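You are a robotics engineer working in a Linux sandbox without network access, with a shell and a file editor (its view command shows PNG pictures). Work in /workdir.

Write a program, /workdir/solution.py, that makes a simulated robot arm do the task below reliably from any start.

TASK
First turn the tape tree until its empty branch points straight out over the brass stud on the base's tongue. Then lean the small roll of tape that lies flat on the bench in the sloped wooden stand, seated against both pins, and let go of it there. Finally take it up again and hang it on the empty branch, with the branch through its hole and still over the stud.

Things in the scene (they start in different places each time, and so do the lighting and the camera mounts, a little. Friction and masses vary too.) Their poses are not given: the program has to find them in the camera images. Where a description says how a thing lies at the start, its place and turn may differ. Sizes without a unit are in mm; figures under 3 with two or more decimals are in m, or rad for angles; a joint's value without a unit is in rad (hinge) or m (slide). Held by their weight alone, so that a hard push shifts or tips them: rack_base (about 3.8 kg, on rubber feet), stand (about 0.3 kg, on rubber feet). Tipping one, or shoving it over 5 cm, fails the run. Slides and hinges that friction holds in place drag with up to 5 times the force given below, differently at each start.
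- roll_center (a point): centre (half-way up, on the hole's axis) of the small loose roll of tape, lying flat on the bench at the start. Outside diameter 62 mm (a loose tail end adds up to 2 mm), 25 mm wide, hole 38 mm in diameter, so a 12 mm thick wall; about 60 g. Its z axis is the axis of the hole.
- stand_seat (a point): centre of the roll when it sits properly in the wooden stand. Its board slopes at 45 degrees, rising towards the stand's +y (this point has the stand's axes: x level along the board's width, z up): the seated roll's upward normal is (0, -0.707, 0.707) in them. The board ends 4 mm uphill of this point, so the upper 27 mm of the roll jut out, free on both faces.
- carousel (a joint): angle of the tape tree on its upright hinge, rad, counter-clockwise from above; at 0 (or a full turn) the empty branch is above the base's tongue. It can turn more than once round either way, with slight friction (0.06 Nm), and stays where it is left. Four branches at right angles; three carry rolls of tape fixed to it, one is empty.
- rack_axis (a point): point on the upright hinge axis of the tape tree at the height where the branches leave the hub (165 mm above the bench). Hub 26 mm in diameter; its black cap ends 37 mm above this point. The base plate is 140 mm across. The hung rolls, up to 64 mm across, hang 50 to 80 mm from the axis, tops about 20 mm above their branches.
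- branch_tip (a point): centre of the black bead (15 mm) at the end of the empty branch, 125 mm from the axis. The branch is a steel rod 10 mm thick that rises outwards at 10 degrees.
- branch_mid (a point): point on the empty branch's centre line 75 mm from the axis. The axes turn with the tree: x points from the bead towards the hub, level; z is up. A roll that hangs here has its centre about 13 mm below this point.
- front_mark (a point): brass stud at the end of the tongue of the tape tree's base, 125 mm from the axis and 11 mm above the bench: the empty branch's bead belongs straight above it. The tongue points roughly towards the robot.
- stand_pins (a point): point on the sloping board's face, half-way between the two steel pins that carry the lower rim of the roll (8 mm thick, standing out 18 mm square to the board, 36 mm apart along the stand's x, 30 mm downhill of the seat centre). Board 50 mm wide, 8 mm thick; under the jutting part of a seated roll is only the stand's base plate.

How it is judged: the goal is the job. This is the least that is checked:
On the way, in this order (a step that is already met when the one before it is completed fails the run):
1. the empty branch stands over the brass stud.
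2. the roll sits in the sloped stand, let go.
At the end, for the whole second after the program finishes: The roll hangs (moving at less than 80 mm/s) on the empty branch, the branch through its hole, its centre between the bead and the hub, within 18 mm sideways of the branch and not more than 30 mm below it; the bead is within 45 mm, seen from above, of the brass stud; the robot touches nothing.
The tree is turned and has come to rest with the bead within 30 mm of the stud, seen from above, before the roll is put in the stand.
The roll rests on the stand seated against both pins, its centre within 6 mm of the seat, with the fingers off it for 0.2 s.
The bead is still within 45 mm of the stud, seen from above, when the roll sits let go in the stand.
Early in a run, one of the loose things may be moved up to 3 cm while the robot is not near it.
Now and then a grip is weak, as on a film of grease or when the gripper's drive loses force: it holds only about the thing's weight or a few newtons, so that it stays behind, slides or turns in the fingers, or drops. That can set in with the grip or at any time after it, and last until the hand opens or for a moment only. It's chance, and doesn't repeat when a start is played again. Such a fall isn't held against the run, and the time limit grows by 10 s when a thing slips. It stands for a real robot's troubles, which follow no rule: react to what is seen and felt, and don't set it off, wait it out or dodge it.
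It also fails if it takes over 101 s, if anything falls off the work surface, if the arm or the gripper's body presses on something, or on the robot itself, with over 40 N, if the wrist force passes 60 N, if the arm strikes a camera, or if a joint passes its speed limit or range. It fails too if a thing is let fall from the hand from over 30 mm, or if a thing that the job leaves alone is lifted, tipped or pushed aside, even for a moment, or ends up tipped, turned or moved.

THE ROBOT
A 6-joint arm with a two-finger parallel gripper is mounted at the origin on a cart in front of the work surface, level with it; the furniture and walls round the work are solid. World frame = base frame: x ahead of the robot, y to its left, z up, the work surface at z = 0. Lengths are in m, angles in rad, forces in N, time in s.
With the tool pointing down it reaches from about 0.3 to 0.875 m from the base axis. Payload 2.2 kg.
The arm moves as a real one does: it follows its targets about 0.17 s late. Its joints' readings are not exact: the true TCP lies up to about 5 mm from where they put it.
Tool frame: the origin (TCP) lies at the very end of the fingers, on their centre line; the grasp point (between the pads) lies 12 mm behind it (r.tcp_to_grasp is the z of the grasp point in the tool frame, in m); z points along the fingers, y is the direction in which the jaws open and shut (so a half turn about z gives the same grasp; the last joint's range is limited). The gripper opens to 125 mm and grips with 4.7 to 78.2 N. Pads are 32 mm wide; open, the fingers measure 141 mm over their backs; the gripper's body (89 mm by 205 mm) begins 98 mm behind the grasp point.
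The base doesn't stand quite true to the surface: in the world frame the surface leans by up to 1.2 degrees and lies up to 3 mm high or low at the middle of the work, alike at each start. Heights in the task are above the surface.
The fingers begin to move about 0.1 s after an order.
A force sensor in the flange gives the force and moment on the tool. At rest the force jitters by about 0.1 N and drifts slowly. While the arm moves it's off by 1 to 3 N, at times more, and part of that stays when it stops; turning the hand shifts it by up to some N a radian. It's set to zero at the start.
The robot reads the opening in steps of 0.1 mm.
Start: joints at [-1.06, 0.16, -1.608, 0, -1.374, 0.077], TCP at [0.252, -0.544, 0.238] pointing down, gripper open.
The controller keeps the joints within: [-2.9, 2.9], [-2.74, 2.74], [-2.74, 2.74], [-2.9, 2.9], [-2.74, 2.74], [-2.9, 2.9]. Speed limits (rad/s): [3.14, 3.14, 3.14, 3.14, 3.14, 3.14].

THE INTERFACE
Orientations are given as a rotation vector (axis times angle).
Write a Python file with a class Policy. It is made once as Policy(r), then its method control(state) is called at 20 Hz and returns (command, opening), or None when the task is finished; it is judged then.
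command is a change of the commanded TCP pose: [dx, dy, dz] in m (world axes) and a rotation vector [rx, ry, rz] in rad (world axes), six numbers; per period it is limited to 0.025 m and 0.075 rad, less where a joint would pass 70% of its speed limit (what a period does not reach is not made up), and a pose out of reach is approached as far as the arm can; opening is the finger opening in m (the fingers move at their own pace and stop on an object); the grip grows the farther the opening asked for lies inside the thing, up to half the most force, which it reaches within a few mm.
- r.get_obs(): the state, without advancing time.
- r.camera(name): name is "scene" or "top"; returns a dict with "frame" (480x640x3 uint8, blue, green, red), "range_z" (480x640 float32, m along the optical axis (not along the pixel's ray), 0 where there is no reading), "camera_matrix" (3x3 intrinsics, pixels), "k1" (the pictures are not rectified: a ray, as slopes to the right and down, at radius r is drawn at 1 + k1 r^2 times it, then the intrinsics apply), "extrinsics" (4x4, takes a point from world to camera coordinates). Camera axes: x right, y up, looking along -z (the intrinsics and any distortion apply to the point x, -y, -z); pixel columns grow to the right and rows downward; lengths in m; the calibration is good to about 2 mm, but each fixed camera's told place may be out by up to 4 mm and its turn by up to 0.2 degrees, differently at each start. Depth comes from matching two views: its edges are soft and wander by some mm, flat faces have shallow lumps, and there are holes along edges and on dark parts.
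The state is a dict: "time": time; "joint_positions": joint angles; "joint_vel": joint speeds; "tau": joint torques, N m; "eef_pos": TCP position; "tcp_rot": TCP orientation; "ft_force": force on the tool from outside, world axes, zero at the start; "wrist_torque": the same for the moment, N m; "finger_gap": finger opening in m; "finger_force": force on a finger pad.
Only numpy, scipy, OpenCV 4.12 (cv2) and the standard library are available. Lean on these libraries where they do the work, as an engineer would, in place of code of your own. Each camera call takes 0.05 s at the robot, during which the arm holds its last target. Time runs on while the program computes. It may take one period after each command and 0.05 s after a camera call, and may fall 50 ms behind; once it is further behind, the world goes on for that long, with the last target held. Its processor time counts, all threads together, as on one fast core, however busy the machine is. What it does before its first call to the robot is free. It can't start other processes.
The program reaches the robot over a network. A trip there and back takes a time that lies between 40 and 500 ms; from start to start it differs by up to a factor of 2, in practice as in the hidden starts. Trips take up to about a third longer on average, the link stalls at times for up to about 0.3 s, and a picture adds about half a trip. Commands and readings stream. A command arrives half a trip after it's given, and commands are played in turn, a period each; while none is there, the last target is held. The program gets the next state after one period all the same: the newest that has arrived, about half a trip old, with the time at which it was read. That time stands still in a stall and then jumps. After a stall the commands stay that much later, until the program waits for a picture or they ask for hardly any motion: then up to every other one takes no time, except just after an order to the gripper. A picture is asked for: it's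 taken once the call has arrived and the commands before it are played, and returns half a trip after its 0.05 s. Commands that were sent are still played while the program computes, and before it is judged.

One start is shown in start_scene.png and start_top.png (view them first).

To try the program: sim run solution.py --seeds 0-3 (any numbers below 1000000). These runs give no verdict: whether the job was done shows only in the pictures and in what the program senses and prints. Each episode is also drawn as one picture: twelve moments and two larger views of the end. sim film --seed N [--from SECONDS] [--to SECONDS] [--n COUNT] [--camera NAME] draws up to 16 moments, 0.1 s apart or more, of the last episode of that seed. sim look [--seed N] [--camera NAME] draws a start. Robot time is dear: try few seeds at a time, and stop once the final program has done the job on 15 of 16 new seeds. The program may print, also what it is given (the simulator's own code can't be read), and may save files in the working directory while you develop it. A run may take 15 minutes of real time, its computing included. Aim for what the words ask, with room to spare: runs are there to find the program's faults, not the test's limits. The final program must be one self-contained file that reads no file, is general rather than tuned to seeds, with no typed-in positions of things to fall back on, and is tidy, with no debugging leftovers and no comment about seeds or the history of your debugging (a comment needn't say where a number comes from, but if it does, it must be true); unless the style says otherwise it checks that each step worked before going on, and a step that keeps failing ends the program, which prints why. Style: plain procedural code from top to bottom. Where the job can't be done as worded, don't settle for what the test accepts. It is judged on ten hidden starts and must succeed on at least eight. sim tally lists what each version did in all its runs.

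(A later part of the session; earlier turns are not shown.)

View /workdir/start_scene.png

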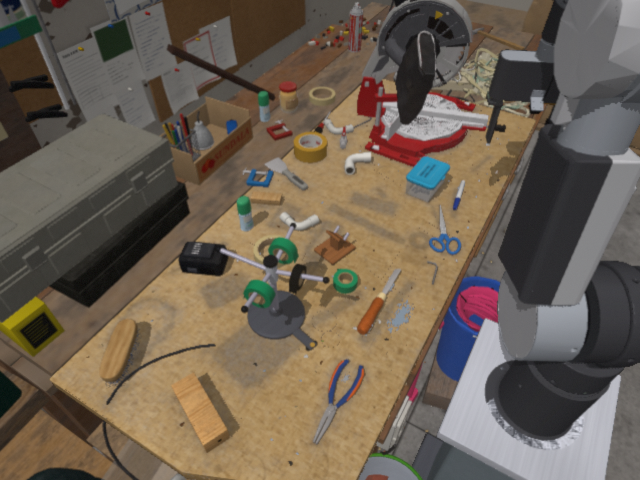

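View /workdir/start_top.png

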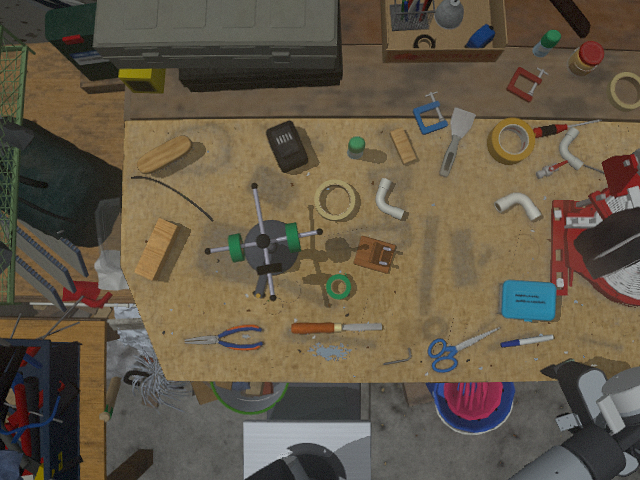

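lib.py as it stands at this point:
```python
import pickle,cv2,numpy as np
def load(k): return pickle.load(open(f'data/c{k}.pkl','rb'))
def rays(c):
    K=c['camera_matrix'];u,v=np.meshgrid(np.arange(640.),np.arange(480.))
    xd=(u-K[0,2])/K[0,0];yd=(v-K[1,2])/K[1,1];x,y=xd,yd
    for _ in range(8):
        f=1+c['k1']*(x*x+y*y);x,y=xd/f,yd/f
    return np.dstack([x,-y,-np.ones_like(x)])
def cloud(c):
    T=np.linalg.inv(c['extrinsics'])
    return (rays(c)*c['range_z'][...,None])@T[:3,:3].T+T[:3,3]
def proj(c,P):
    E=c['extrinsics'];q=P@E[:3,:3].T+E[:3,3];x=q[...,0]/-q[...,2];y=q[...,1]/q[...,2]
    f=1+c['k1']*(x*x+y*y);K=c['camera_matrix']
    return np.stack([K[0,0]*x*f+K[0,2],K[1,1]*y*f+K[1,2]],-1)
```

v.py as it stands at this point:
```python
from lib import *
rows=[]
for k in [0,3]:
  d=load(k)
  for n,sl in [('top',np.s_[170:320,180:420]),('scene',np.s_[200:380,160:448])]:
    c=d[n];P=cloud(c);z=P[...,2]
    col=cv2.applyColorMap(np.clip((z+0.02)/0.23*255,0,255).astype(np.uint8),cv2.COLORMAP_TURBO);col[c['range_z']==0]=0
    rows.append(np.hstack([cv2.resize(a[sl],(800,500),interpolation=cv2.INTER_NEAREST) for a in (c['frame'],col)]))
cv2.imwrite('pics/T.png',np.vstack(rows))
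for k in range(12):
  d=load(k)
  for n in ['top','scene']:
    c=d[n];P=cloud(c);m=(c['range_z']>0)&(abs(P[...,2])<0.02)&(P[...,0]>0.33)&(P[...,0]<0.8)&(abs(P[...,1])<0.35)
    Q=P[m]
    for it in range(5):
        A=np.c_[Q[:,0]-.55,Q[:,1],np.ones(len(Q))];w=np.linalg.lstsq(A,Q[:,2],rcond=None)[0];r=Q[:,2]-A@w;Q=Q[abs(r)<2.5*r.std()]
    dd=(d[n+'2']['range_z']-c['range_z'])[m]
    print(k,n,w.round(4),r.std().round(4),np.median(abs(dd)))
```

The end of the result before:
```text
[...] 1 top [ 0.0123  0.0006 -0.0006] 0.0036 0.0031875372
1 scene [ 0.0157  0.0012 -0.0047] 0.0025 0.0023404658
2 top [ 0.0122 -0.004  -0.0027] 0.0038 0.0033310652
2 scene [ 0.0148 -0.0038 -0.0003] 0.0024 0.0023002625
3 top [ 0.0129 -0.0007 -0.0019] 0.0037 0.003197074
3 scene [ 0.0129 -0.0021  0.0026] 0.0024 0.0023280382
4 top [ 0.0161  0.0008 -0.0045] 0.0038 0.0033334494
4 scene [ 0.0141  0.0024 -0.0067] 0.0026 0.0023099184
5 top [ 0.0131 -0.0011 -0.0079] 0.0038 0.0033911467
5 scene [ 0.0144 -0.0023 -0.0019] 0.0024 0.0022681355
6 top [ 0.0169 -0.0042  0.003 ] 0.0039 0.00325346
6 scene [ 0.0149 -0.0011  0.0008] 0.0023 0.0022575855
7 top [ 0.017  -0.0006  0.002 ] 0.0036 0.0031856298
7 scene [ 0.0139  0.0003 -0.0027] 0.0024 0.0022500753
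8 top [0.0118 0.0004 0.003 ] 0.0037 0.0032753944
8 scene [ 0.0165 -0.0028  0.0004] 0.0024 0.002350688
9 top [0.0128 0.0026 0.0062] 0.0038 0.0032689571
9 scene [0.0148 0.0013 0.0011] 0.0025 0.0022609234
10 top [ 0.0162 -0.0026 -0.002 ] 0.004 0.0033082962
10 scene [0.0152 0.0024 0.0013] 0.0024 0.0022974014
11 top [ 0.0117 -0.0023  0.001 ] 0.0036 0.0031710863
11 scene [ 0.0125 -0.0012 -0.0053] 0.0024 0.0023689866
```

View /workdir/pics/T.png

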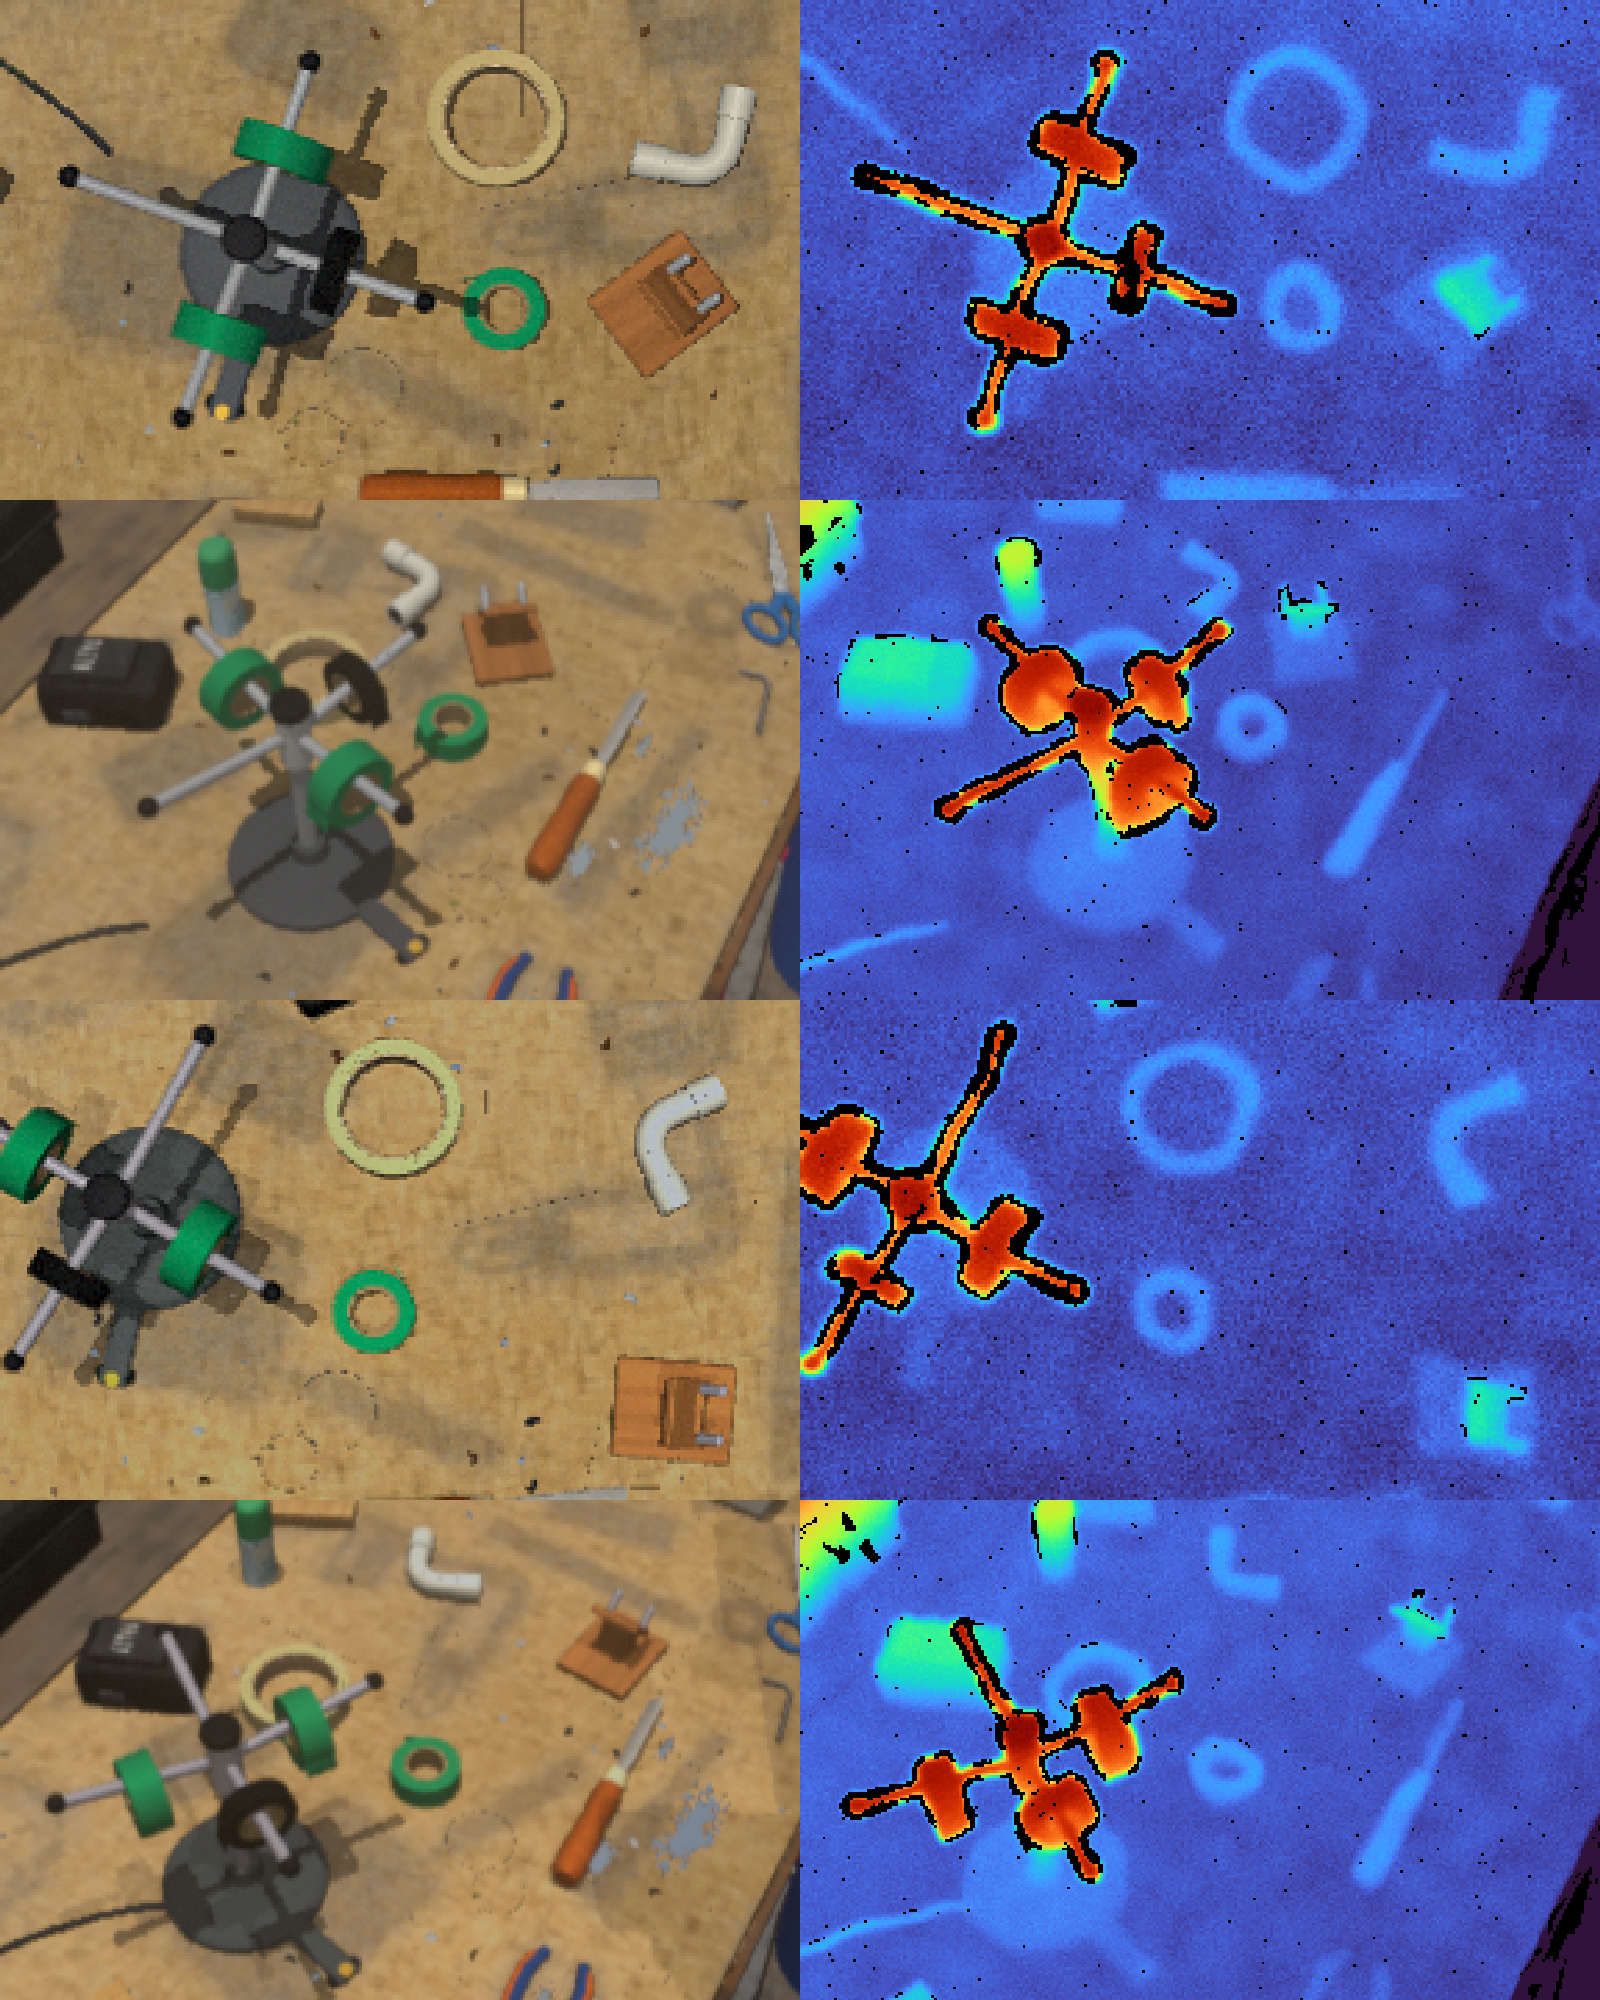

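```bash
cd /workdir; cat > v.py <<'E'
from lib import *
rows=[]
for k in [0,1,3,4,5,8]:
  d=load(k);c=d['top'];P=cloud(c);z=P[...,2]
  hsv=cv2.cvtColor(c['frame'],cv2.COLOR_BGR2HSV)
  m=((z>0.04)&(z<0.09)&(hsv[...,0]<16)&(hsv[...,1]>120)&(P[...,0]<.75)&(P[...,0]>.3)&(abs(P[...,1]+.15)<.2)&(c['range_z']>0))
  p=np.median(P[m],0);print(p,np.percentile(z[m],[50,90,98]))
  row=[]
  for n in ['top','scene']:
    c=d[n];z=cloud(c)[...,2];u,v=proj(c,p-[0,0,.02]).astype(int);sl=np.s_[v-28:v+28,u-28:u+28]
    col=cv2.applyColorMap(np.clip((z+0.01)/0.1*255,0,255).astype(np.uint8),cv2.COLORMAP_TURBO);col[c['range_z']==0]=0
    row+=[cv2.resize(c['frame'][sl],(336,336),interpolation=cv2.INTER_CUBIC),cv2.resize(col[sl],(336,336),interpolation=cv2.INTER_NEAREST)]
  rows.append(np.hstack(row))
cv2.imwrite('pics/T.png',np.vstack(rows))
E
python3 v.py; sim look --seed 1 --camera foo; ls pics
```

View /workdir/pics/T.png

```text
[ 0.54732575 -0.18033744  0.05131165] [0.05131165 0.05990987 0.06353588]
S.png
T.png
look_1.png
numpy/_core/fromnumeric.py:3860: RuntimeWarning: Mean of empty slice.
  return _methods._mean(a, axis=axis, dtype=dtype,
numpy/_core/_methods.py:136: RuntimeWarning: invalid value encountered in divide
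  ret = um.true_divide(
Traceback (most recent call last):
  File "/workdir/v.py", line 7, in <module>
    p=np.median(P[m],0);print(p,np.percentile(z[m],[50,90,98]))
                                ~~~~~~~~~~~~~^^^^^^^^^^^^^^^^^
IndexError: index -1 is out of bounds for axis 0 with size 0
refused: cameras: scene, top
```

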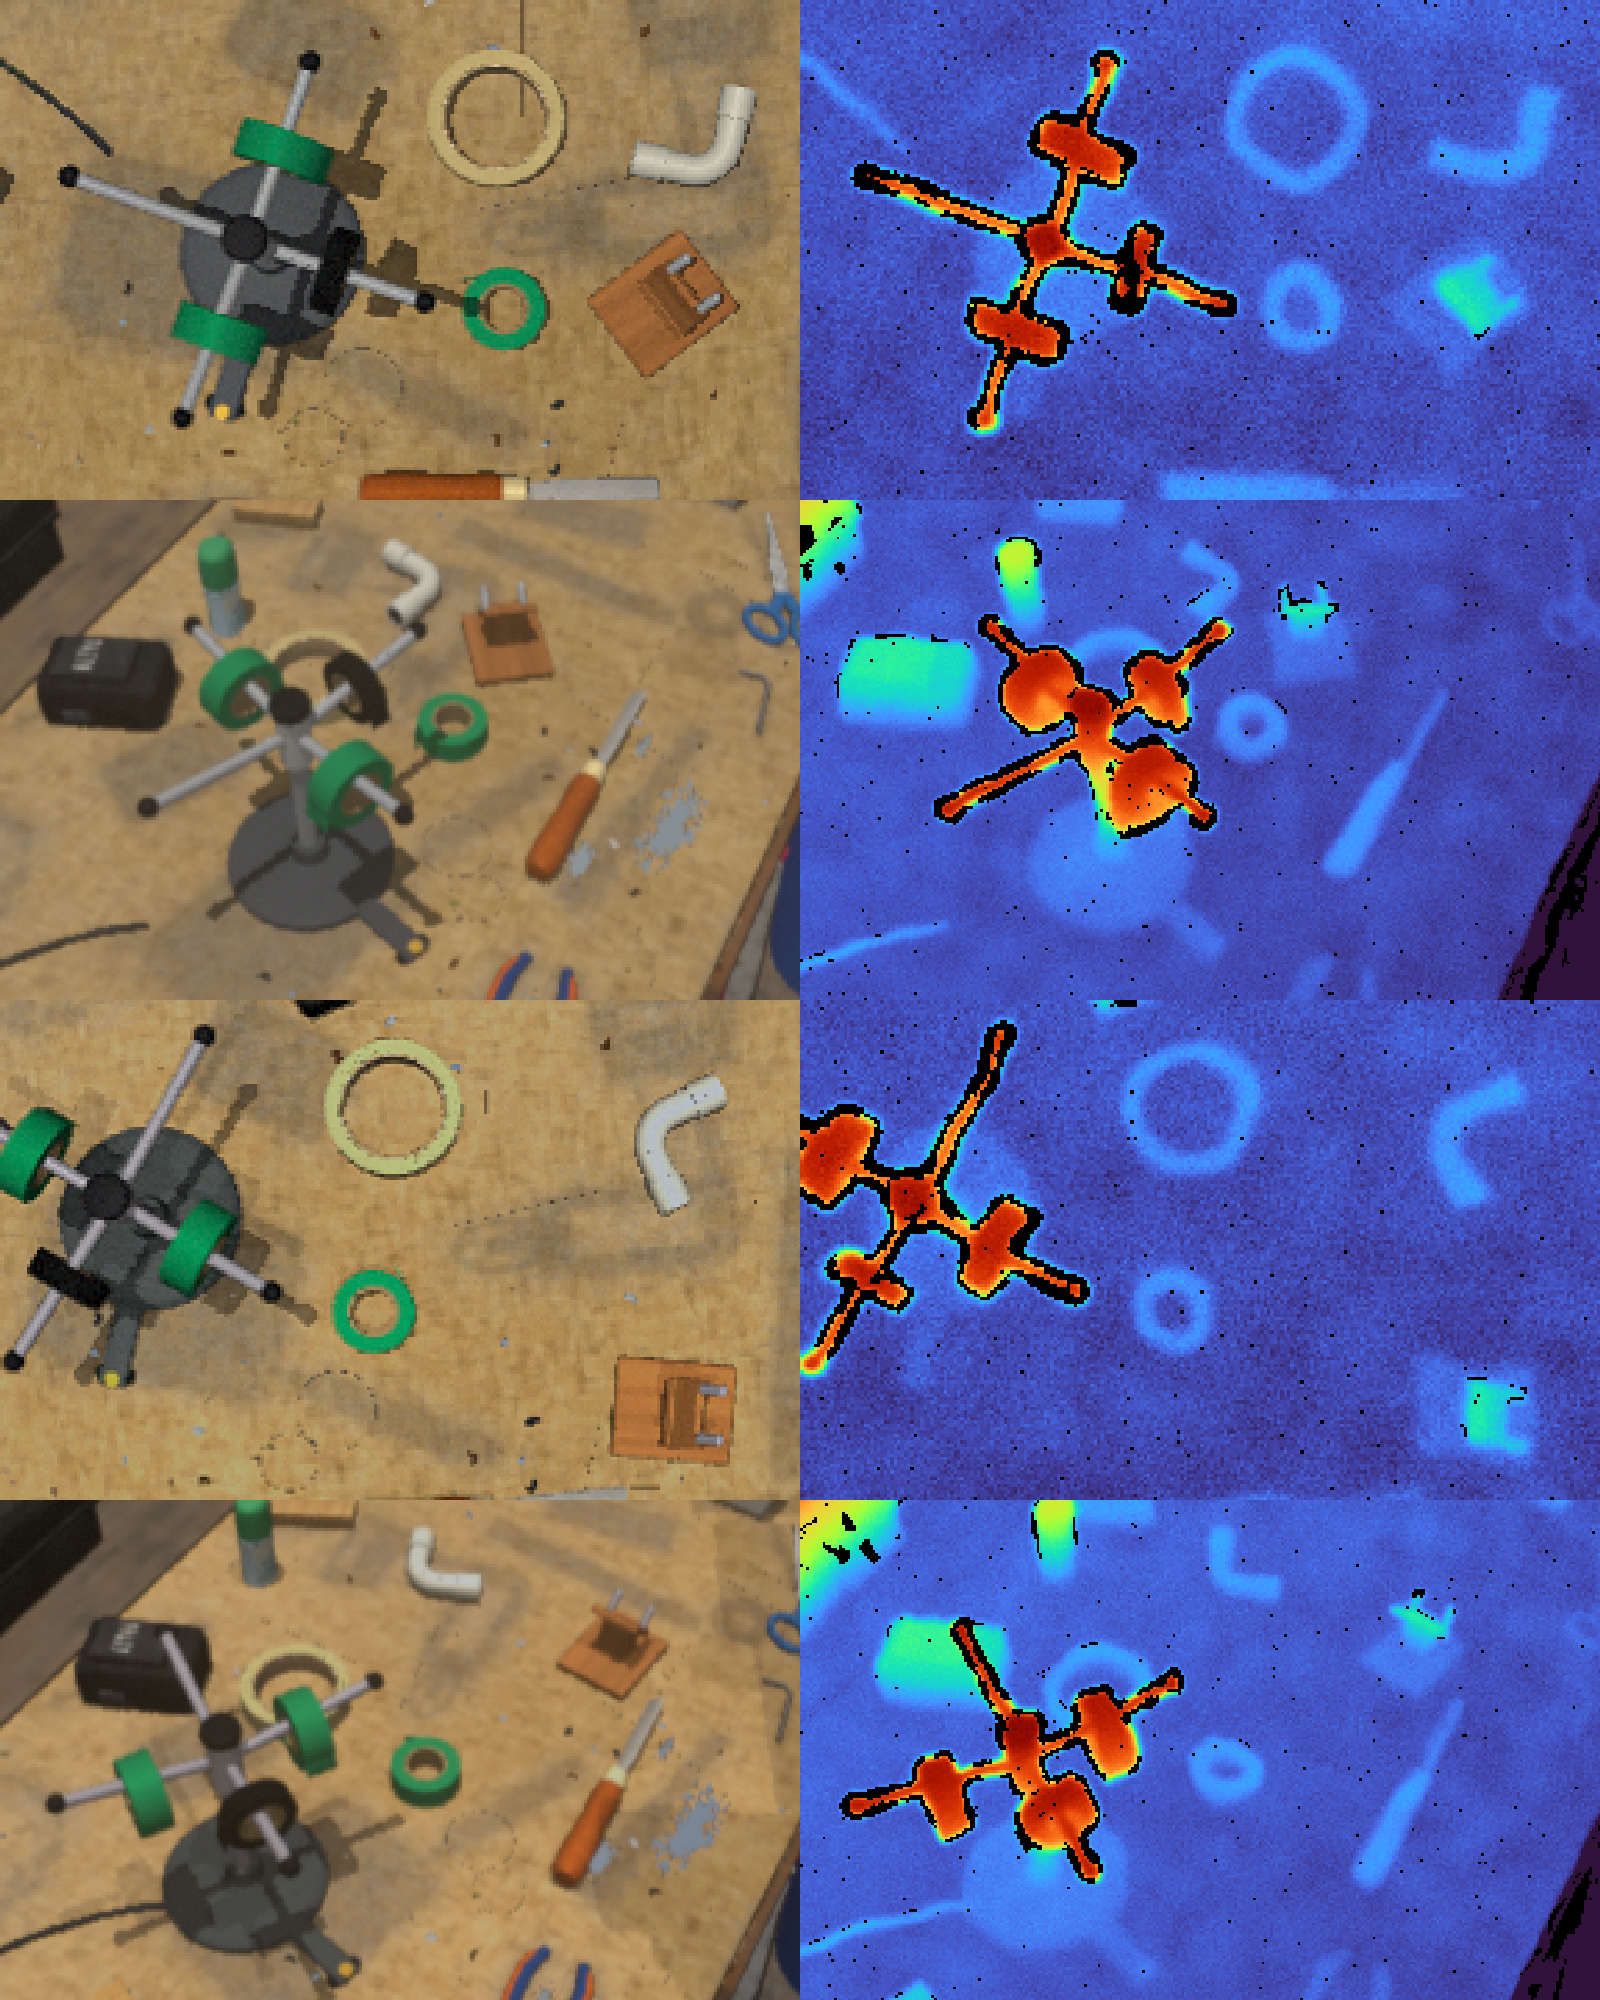

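```bash
cd /workdir; sed -i 's/abs(P\[...,1\]+.15)<.2/abs(P[...,1]+.2)<.25/; s/hsv\[...,0\]<16/hsv[...,0]<18/' v.py; python3 v.py
```

View /workdir/pics/T.png

```text
[ 0.54731416 -0.18048227  0.05131645] [0.05131645 0.05990511 0.06353459]
[ 0.5222466  -0.36325487  0.0511702 ] [0.0511702  0.05866676 0.06210364]
[ 0.46558336 -0.20749573  0.05207336] [0.05207336 0.06009811 0.06264045]
[ 0.50420545 -0.28194288  0.04863978] [0.04863978 0.05571951 0.05904046]
[ 0.44597808 -0.20187055  0.04681959] [0.04681959 0.05343257 0.05609731]
[ 0.53418431 -0.30870307  0.05408127] [0.05408127 0.06467654 0.06714645]
```

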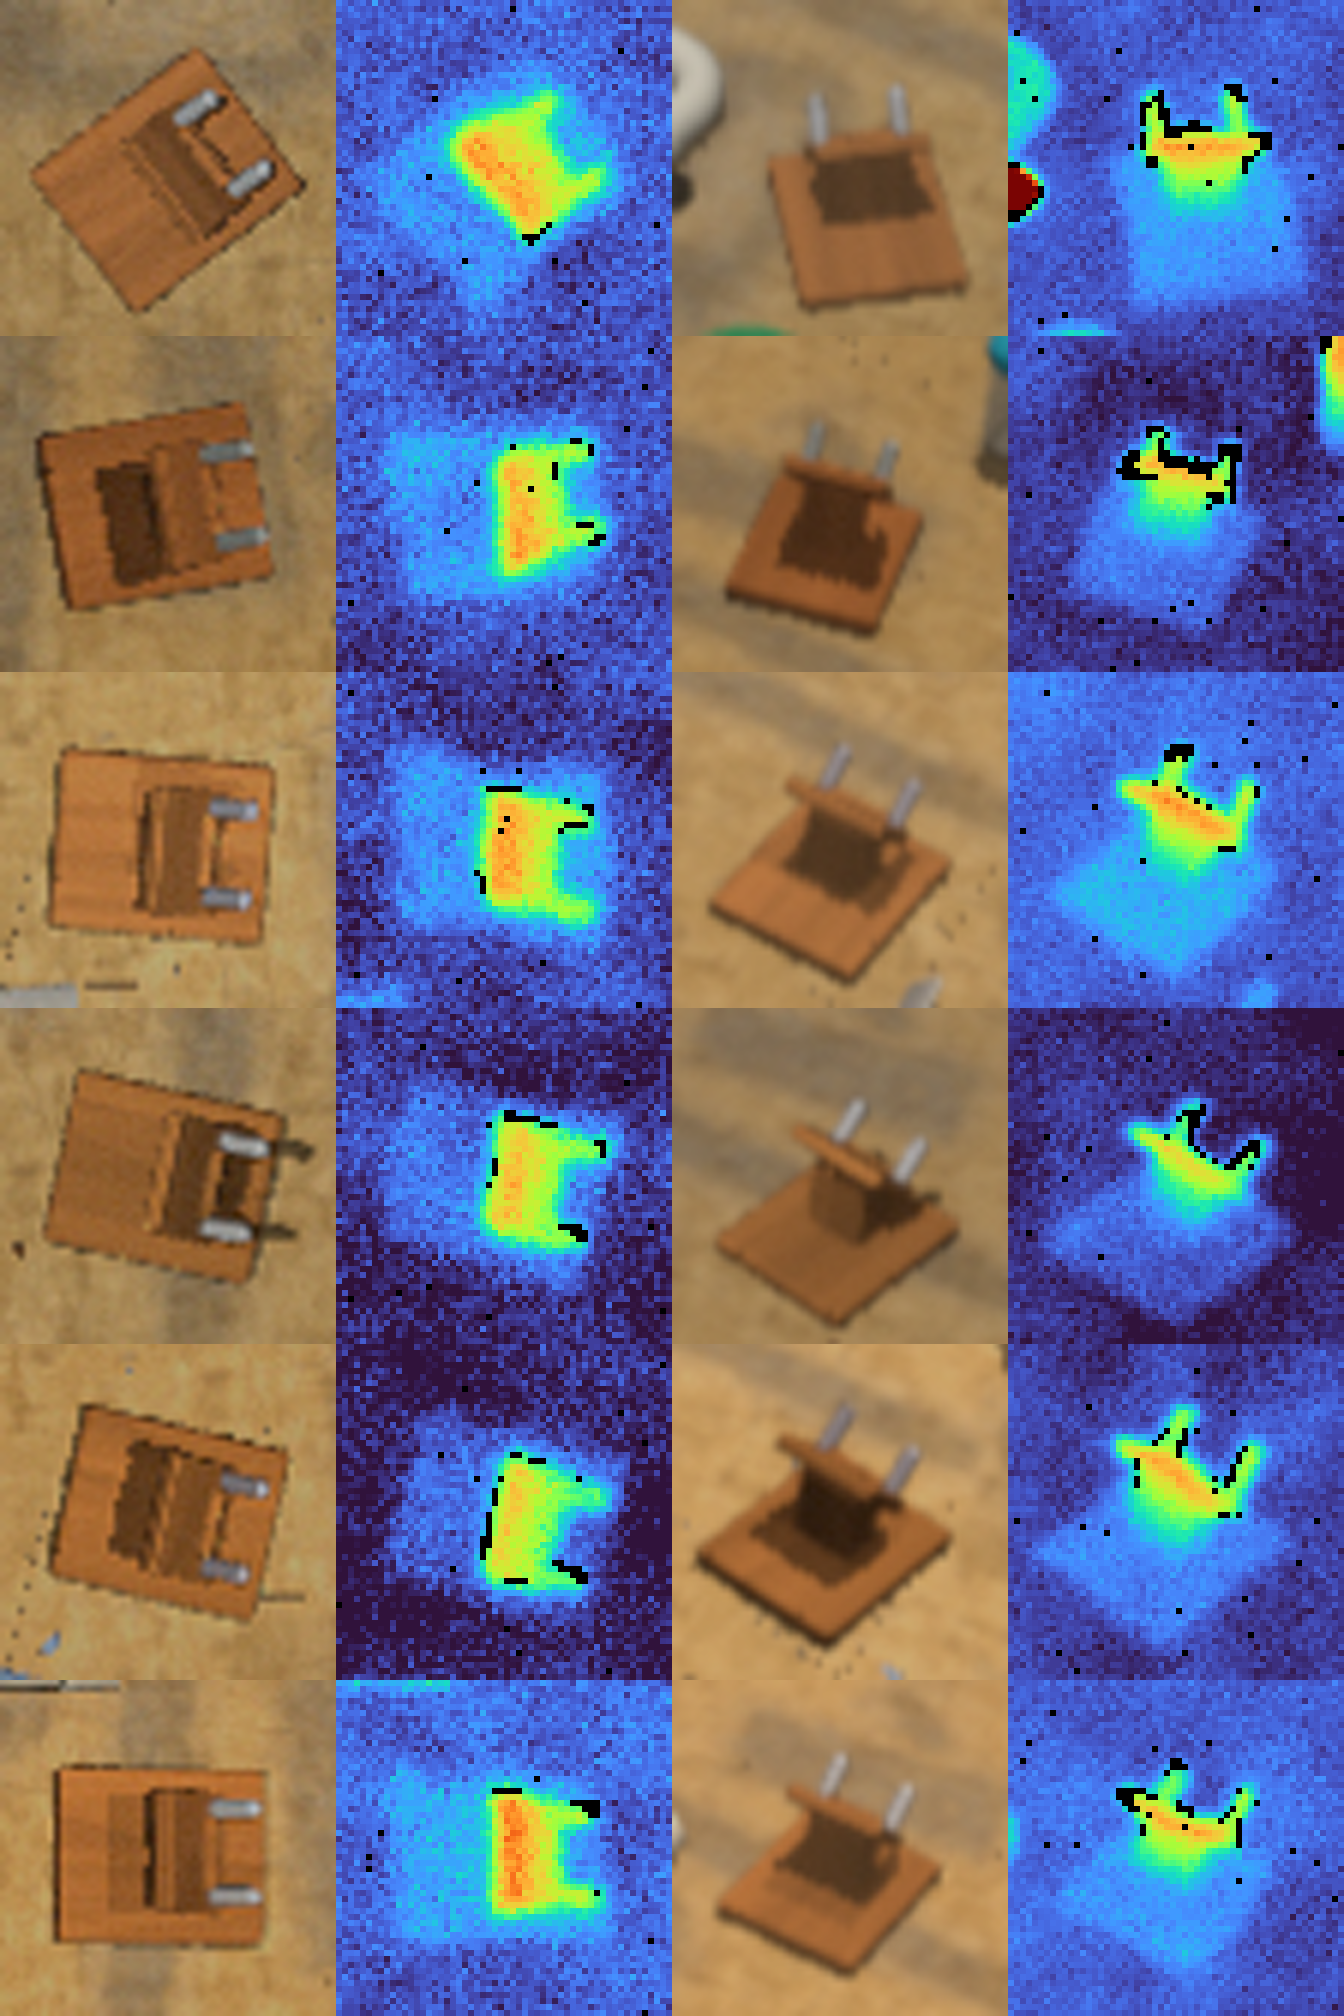

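```bash
cd /workdir; cat > per.py <<'E'
import cv2
import numpy as np
from scipy import ndimage, optimize
from scipy.spatial.transform import Rotation

UP = np.array([0.0, 0.0, 1.0])
CAMERAS = ("top", "scene")
REACH = (0.28, 0.87)
HUB_Z, CAP_Z, TIP_R, STUD_Z = 0.165, 0.202, 0.125, 0.011
RISE = np.radians(10)

def level(angle):
    return np.stack([np.cos(angle), np.sin(angle), np.zeros_like(angle)], -1)

def wrap(a):
    return (a + np.pi) % (2 * np.pi) - np.pi

def pixel_rays(shot):
    k = shot["camera_matrix"]
    rows, cols = shot["range_z"].shape
    x, y = np.meshgrid((np.arange(cols) - k[0, 2]) / k[0, 0], (np.arange(rows) - k[1, 2]) / k[1, 1])
    drawn2, scale = (x * x + y * y).astype(np.float32), 1.0
    for _ in range(6):
        scale = 1 + np.float32(shot["k1"]) * drawn2 / scale ** 2
    return np.dstack([x / scale, -y / scale, -np.ones_like(x)]).astype(np.float32)

def in_reach(p):
    radius = np.hypot(p[..., 0], p[..., 1])
    return (p[..., 0] > 0.15) & (radius > REACH[0]) & (radius < REACH[1])

def calibrate(shot):
    rays = pixel_rays(shot)
    pose = np.linalg.inv(shot["extrinsics"])
    p = (rays * shot["range_z"][..., None])[::3, ::3].reshape(-1, 3) @ pose[:3, :3].T + pose[:3, 3]
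    p = p[in_reach(p) & (abs(p[:, 2]) < 0.025)]
    keep = np.ones(len(p), bool)
    terms = np.c_[p[:, :2], np.ones(len(p))]
    for _ in range(6):
        plane = np.linalg.lstsq(terms[keep], p[keep, 2], rcond=None)[0]
        off = p[:, 2] - terms @ plane
        keep = abs(off) < 2.2 * off[keep].std()
    return {"rays": rays, "plane": plane, "k": shot["camera_matrix"], "k1": shot["k1"],
            "pose": np.linalg.inv(bench_frame(plane)) @ pose}

def bench_frame(plane):
    frame = np.eye(4)
    frame[:3, :3] = Rotation.from_rotvec([plane[1], -plane[0], 0]).as_matrix()
    frame[2, 3] = plane[2]
    return frame

def make_view(cam, shot):
    pose = cam["pose"]
    points = cv2.transform(cam["rays"] * shot["range_z"][..., None], pose[:3])
    points[shot["range_z"] == 0] = np.nan
    return dict(cam, image=shot["frame"].astype(np.float32), points=points)

def project(view, p):
    q = (p - view["pose"][:3, 3]) @ view["pose"][:3, :3]
    x, y = q[..., 0] / -q[..., 2], q[..., 1] / q[..., 2]
    scale, k = 1 + view["k1"] * (x * x + y * y), view["k"]
    return np.stack([k[0, 0] * x * scale + k[0, 2], k[1, 1] * y * scale + k[1, 2]], -1)

def sample(image, uv):
    return ndimage.map_coordinates(image, [uv[..., 1], uv[..., 0]], order=1, mode="nearest")

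def on_branch(axis, angle, radius):
    radius = np.asarray(radius)[..., None]
    return np.append(axis[:2], HUB_Z) + radius * (level(angle) + np.tan(RISE) * UP)
E
cat > m1.py <<'E'
from per import *
import pickle
def load(k):
    d=pickle.load(open(f'data/c{k}.pkl','rb'))
    return {n:make_view(calibrate(d[n]),d[n]) for n in CAMERAS}
if __name__=='__main__':
  rows=[]
  for k in range(12):
    V=load(k);v=V['top'];P=v['points'];z=P[...,2];im=v['image']
    red=(im[...,2]-im[...,1])/(im[...,2]+im[...,1]+1)
    m=(z>.04)&(z<.075)&in_reach(P)&(red>.17)&(red<.4)
    n,l,s,c=cv2.connectedComponentsWithStats(m.astype(np.uint8))
    print(k,v['plane'].round(4),V['scene']['plane'].round(4),[(s[i,4],np.median(P[l==i],0).round(3)) for i in range(1,n) if s[i,4]>20])
    i=1+np.argmax(s[1:,4]);p=np.median(P[l==i],0)
    row=[]
    for n in CAMERAS:
        im=V[n]['image'];u,w=project(V[n],p-[0,0,.02]).astype(int);cr=im[w-28:w+28,u-28:u+28]
        red=(cr[...,2]-cr[...,1])/(cr[...,2]+cr[...,1]+1)
        row.append(cv2.resize(np.clip(red*700,0,255),(280,280),interpolation=cv2.INTER_NEAREST))
    rows.append(np.hstack(row))
  cv2.imwrite('pics/T.png',np.vstack([np.hstack(rows[i:i+3]) for i in range(0,12,3)]))
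E
python3 m1.py
```

View /workdir/pics/T.png

```text
0 [ 0.0142 -0.0022 -0.0083] [ 0.0118  0.0015 -0.007 ] [(np.int32(216), array([ 0.548, -0.18 ,  0.052], dtype=float32))]
1 [ 0.0144 -0.0005 -0.0089] [ 0.0158  0.0008 -0.0136] [(np.int32(157), array([ 0.523, -0.364,  0.052], dtype=float32))]
2 [ 0.0134 -0.0049 -0.0103] [ 0.0163 -0.004  -0.0094] [(np.int32(190), array([ 0.541, -0.26 ,  0.052], dtype=float32))]
3 [ 0.0131 -0.002  -0.0094] [ 0.0144 -0.0018 -0.0052] [(np.int32(182), array([ 0.466, -0.208,  0.054], dtype=float32))]
4 [ 0.0163 -0.     -0.0137] [ 0.0161  0.002  -0.0157] [(np.int32(187), array([ 0.505, -0.284,  0.053], dtype=float32))]
5 [ 0.0138 -0.0014 -0.0156] [ 0.0143 -0.0021 -0.0098] [(np.int32(193), array([ 0.447, -0.205,  0.053], dtype=float32))]
6 [ 0.0174 -0.0038 -0.007 ] [ 0.0159 -0.0015 -0.0079] [(np.int32(190), array([ 0.648, -0.216,  0.054], dtype=float32))]
7 [ 0.0181 -0.001  -0.0082] [ 0.0147 -0.0007 -0.011 ] [(np.int32(191), array([ 0.41 , -0.166,  0.053], dtype=float32))]
8 [ 0.0137 -0.0011 -0.0048] [ 0.0177 -0.0023 -0.0097] [(np.int32(159), array([ 0.535, -0.31 ,  0.053], dtype=float32))]
9 [ 0.0149  0.0014 -0.0023] [ 0.0164  0.0001 -0.0081] [(np.int32(163), array([ 0.465, -0.352,  0.053], dtype=float32))]
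10 [ 0.0164 -0.0024 -0.0114] [ 0.0162  0.0021 -0.0077] [(np.int32(161), array([ 0.609, -0.319,  0.054], dtype=float32))]
11 [ 0.0128 -0.0028 -0.006 ] [ 0.0126 -0.002  -0.0123] [(np.int32(184), array([ 0.465, -0.359,  0.052], dtype=float32))]
[ WARN:0@1.017] global loadsave.cpp:1063 imwrite_ Unsupported depth image for selected encoder is fallbacked to CV_8U.
```

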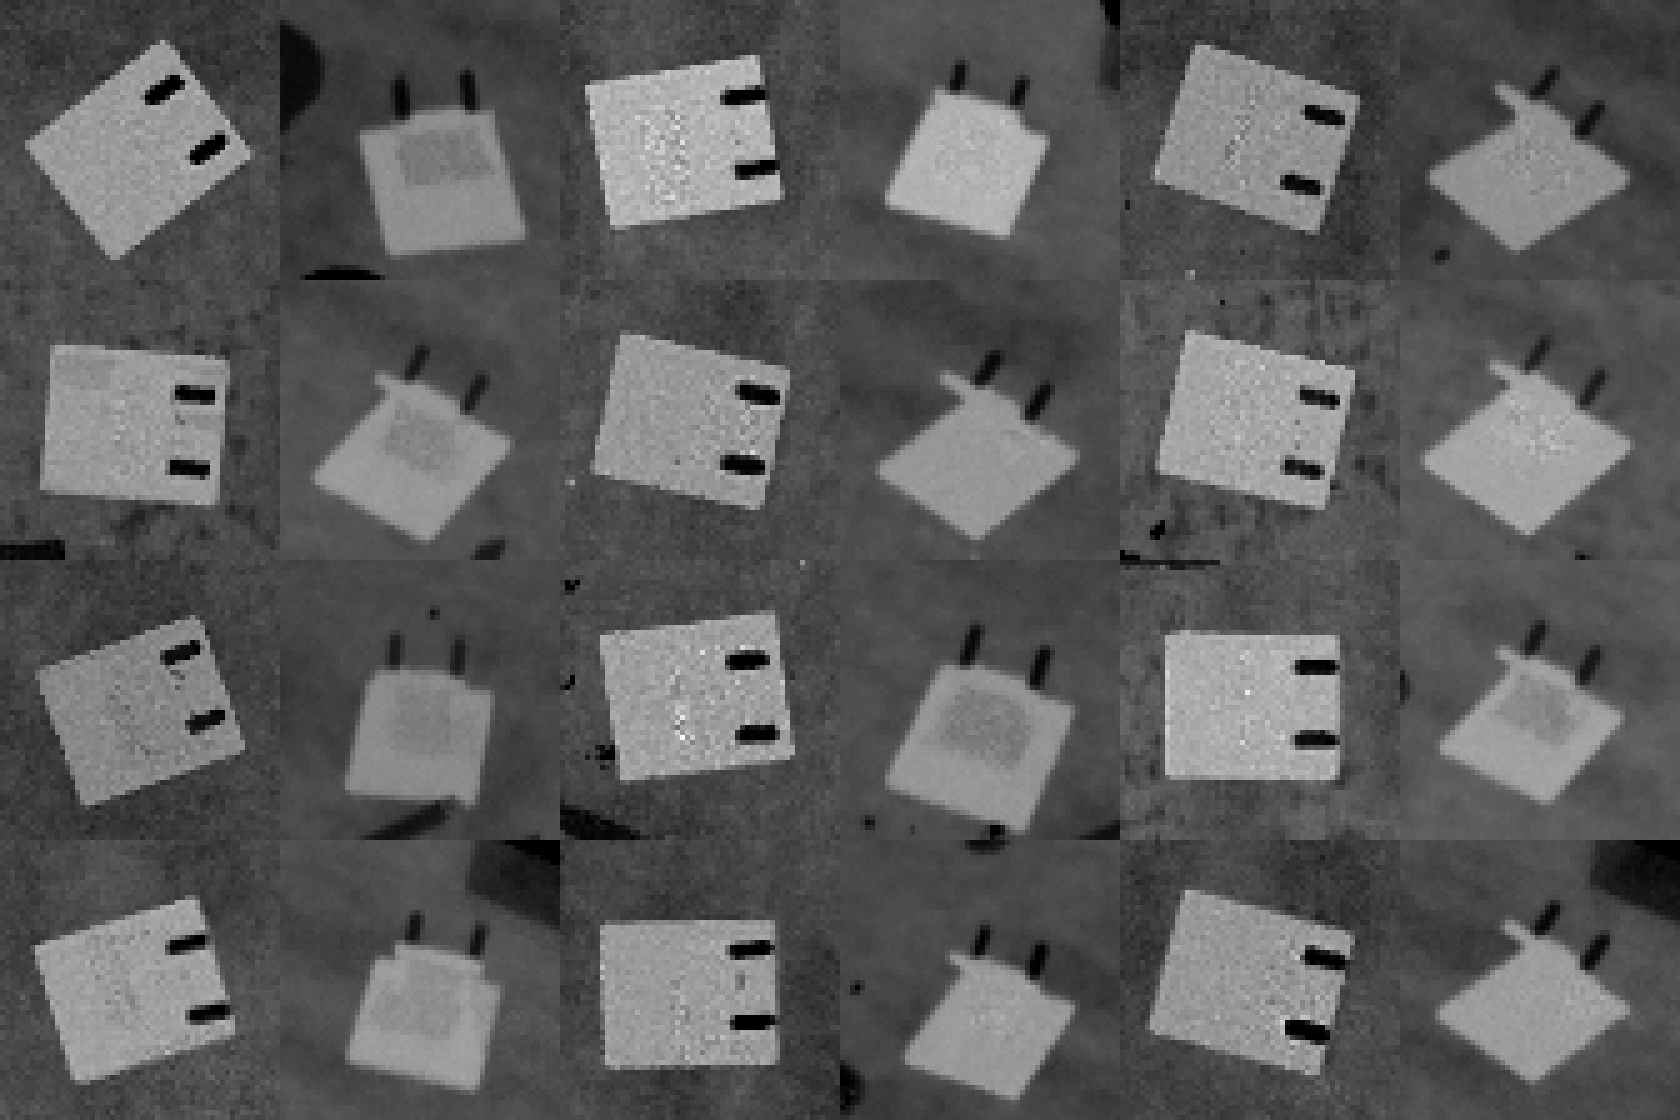

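```bash
cd /workdir; cat >> per.py <<'E'

def window(view, centre, half):
    u, v = np.rint(project(view, centre)).astype(int)
    rows, cols = view["image"].shape[:2]
    v, u = np.mgrid[max(v - half, 0):min(v + half + 1, rows), max(u - half, 0):min(u + half + 1, cols)]
    return np.c_[u.ravel(), v.ravel()], (v.ravel(), u.ravel())

def inside(view, corners, uv):
    flat = project(view, corners)
    hull = flat[cv2.convexHull(flat.astype(np.float32), returnPoints=False)[:, 0]]
    edge = np.roll(hull, -1, 0) - hull
    normal = np.c_[-edge[:, 1], edge[:, 0]] / (np.hypot(*edge.T)[:, None] + 1e-12)
    return (uv @ normal.T - (hull * normal).sum(1)).min(1)

def soft(distance, blur=0.8):
    return 0.5 + 0.5 * np.tanh(distance / blur)

def box(xs, ys, zs):
    return np.array([[x, y, z] for x in xs for y in ys for z in zs], float)

def cylinder(radius, zs, count):
    ring = radius * level(np.arange(count) * 2 * np.pi / count)
    return np.vstack([ring + z * UP for z in zs])

def yaw(angle):
    c, s = np.cos(angle), np.sin(angle)
    return np.array([[c, -s, 0], [s, c, 0], [0, 0, 1]])

def redness(image):
    return (image[..., 2] - image[..., 1]) / (image[..., 2] + image[..., 1] + 1)
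E
cat > m2.py <<'E'
from m1 import *
SL=Rotation.from_rotvec([np.pi/4,0,0]).as_matrix()
def parts(g):
    hw,y0,y1,z0,z1,sz,bl=g
    plate=box([-hw,hw],[y0,y1],[z0,z1])
    board=box([-.025,.025],[bl,.004],[-.0205,-.0125])@SL.T+sz*UP
    pins=[(cylinder(.004,[-.0125,.0055],8)+[x,-.03,0])@SL.T+sz*UP for x in(-.018,.018)]
    return plate,board,pins
def res(v,uv,f,x,g):
    plate,board,pins=parts(g);R=yaw(x[2]);t=np.r_[x[:2],0]
    D=lambda p:inside(v,p@R.T+t,uv)
    b=soft(D(board));w=np.maximum(soft(D(plate)),b);p=soft(np.maximum(D(pins[0]),D(pins[1])))
    if v['nm']=='scene':p=p*(1-b)
    A=np.c_[(1-w)*(1-p),w*(1-p),p]
    return f-A@np.linalg.lstsq(A,f,rcond=None)[0]
G=[]
for k in range(12):
    V=load(k);v=V['top'];P=v['points'];z=P[...,2];red=redness(v['image'])
    m=(z>.04)&(z<.075)&in_reach(P)&(red>.17)&(red<.4)
    n,l,s,c=cv2.connectedComponentsWithStats(m.astype(np.uint8))
    i=1+np.argmax(s[1:,4]);p=np.median(P[l==i],0)
    W=[]
    for n in CAMERAS:
        V[n]['nm']=n;uv,ix=window(V[n],p-[0,0,.03],27);W.append((V[n],uv,redness(V[n]['image'][ix])))
    g=np.array([.036,-.04,.045,.002,.01,.068,-.04])
    a=min(np.arange(-3.14,3.14,.2),key=lambda a:(res(*W[0],[p[0],p[1],a],g)**2).sum())
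    x=optimize.least_squares(lambda x:res(*W[0],x,g),[p[0],p[1],a],x_scale=[.001,.001,.03]).x
    f=lambda y:np.r_[res(*W[0],y[:3],y[5:]),res(*W[1],np.r_[y[3:5],y[2]],y[5:]),(y[5:]-g)*3]
    r=optimize.least_squares(f,np.r_[x,x[:2],g],x_scale=.001,loss='soft_l1',f_scale=.02);y=r.x
    print(k,y[:3].round(4),((y[3:5]-y[:2])*1e3).round(1),(y[5:]*1e3).round(1),r.fun.std().round(4));G.append(y[5:])
print(np.median(G,0)*1e3)
E
python3 m2.py
```

```text
0 [ 0.5479 -0.1835  0.6478] [-8.3 -0.1] [ 37.2 -40.4  48.8   8.6   2.6  72.6 -23.3] 0.0459
1 [ 0.5249 -0.3659  0.1515] [ 7.5 -9.1] [ 37.1 -39.6  49.1  -1.3   5.4  67.7 -46.7] 0.0153
2 [ 0.5426 -0.2633 -0.3316] [ 5.  -1.4] [ 37.3 -40.5  49.    2.3  -1.7  66.9 -40.3] 0.0141
3 [ 0.4657 -0.211  -0.1194] [ 5.6 -4.2] [ 37.1 -40.5  48.7  -1.    3.8  69.1 -36.3] 0.0161
4 [ 0.5057 -0.2862 -0.2467] [-2.9  3.1] [ 37.1 -41.2  48.8   3.6   8.3  73.2 -40. ] 0.0135
5 [ 0.4481 -0.2071 -0.2483] [ 6.9 -3.9] [ 37.  -40.3  49.1   1.6   5.5  70.9 -34.3] 0.0157
6 [ 0.649  -0.2204  0.3632] [ 4.2 -1.1] [ 37.  -40.5  48.3   0.9   6.4  70.2 -40.3] 0.0146
7 [ 0.4119 -0.1679  0.117 ] [-4.  -2.3] [ 37.  -40.8  47.9   0.2   5.2  70.7 -33.8] 0.0197
8 [ 0.5351 -0.313  -0.0393] [ 7.7 -4.7] [ 37.  -40.1  49.2   0.3   5.9  70.3  -1.7] 0.0142
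9 [ 0.4639 -0.3561  0.2624] [-1.9  0.5] [ 37.1 -40.   48.3   4.5  10.   74.4 -60.8] 0.0165
10 [ 0.6086 -0.3206  0.0308] [-5.9 -0.8] [ 37.2 -40.5  49.7  -1.5   2.4  66.5 -28.7] 0.0144
11 [ 0.4662 -0.3609 -0.2554] [ 3.1 -1.8] [ 37.  -40.2  48.    6.4  12.6  77.  -39.8] 0.0191
[ 37.05714395 -40.42169537  48.84101272   1.24255851   5.46973535
  70.52799945 -38.02164446]
```

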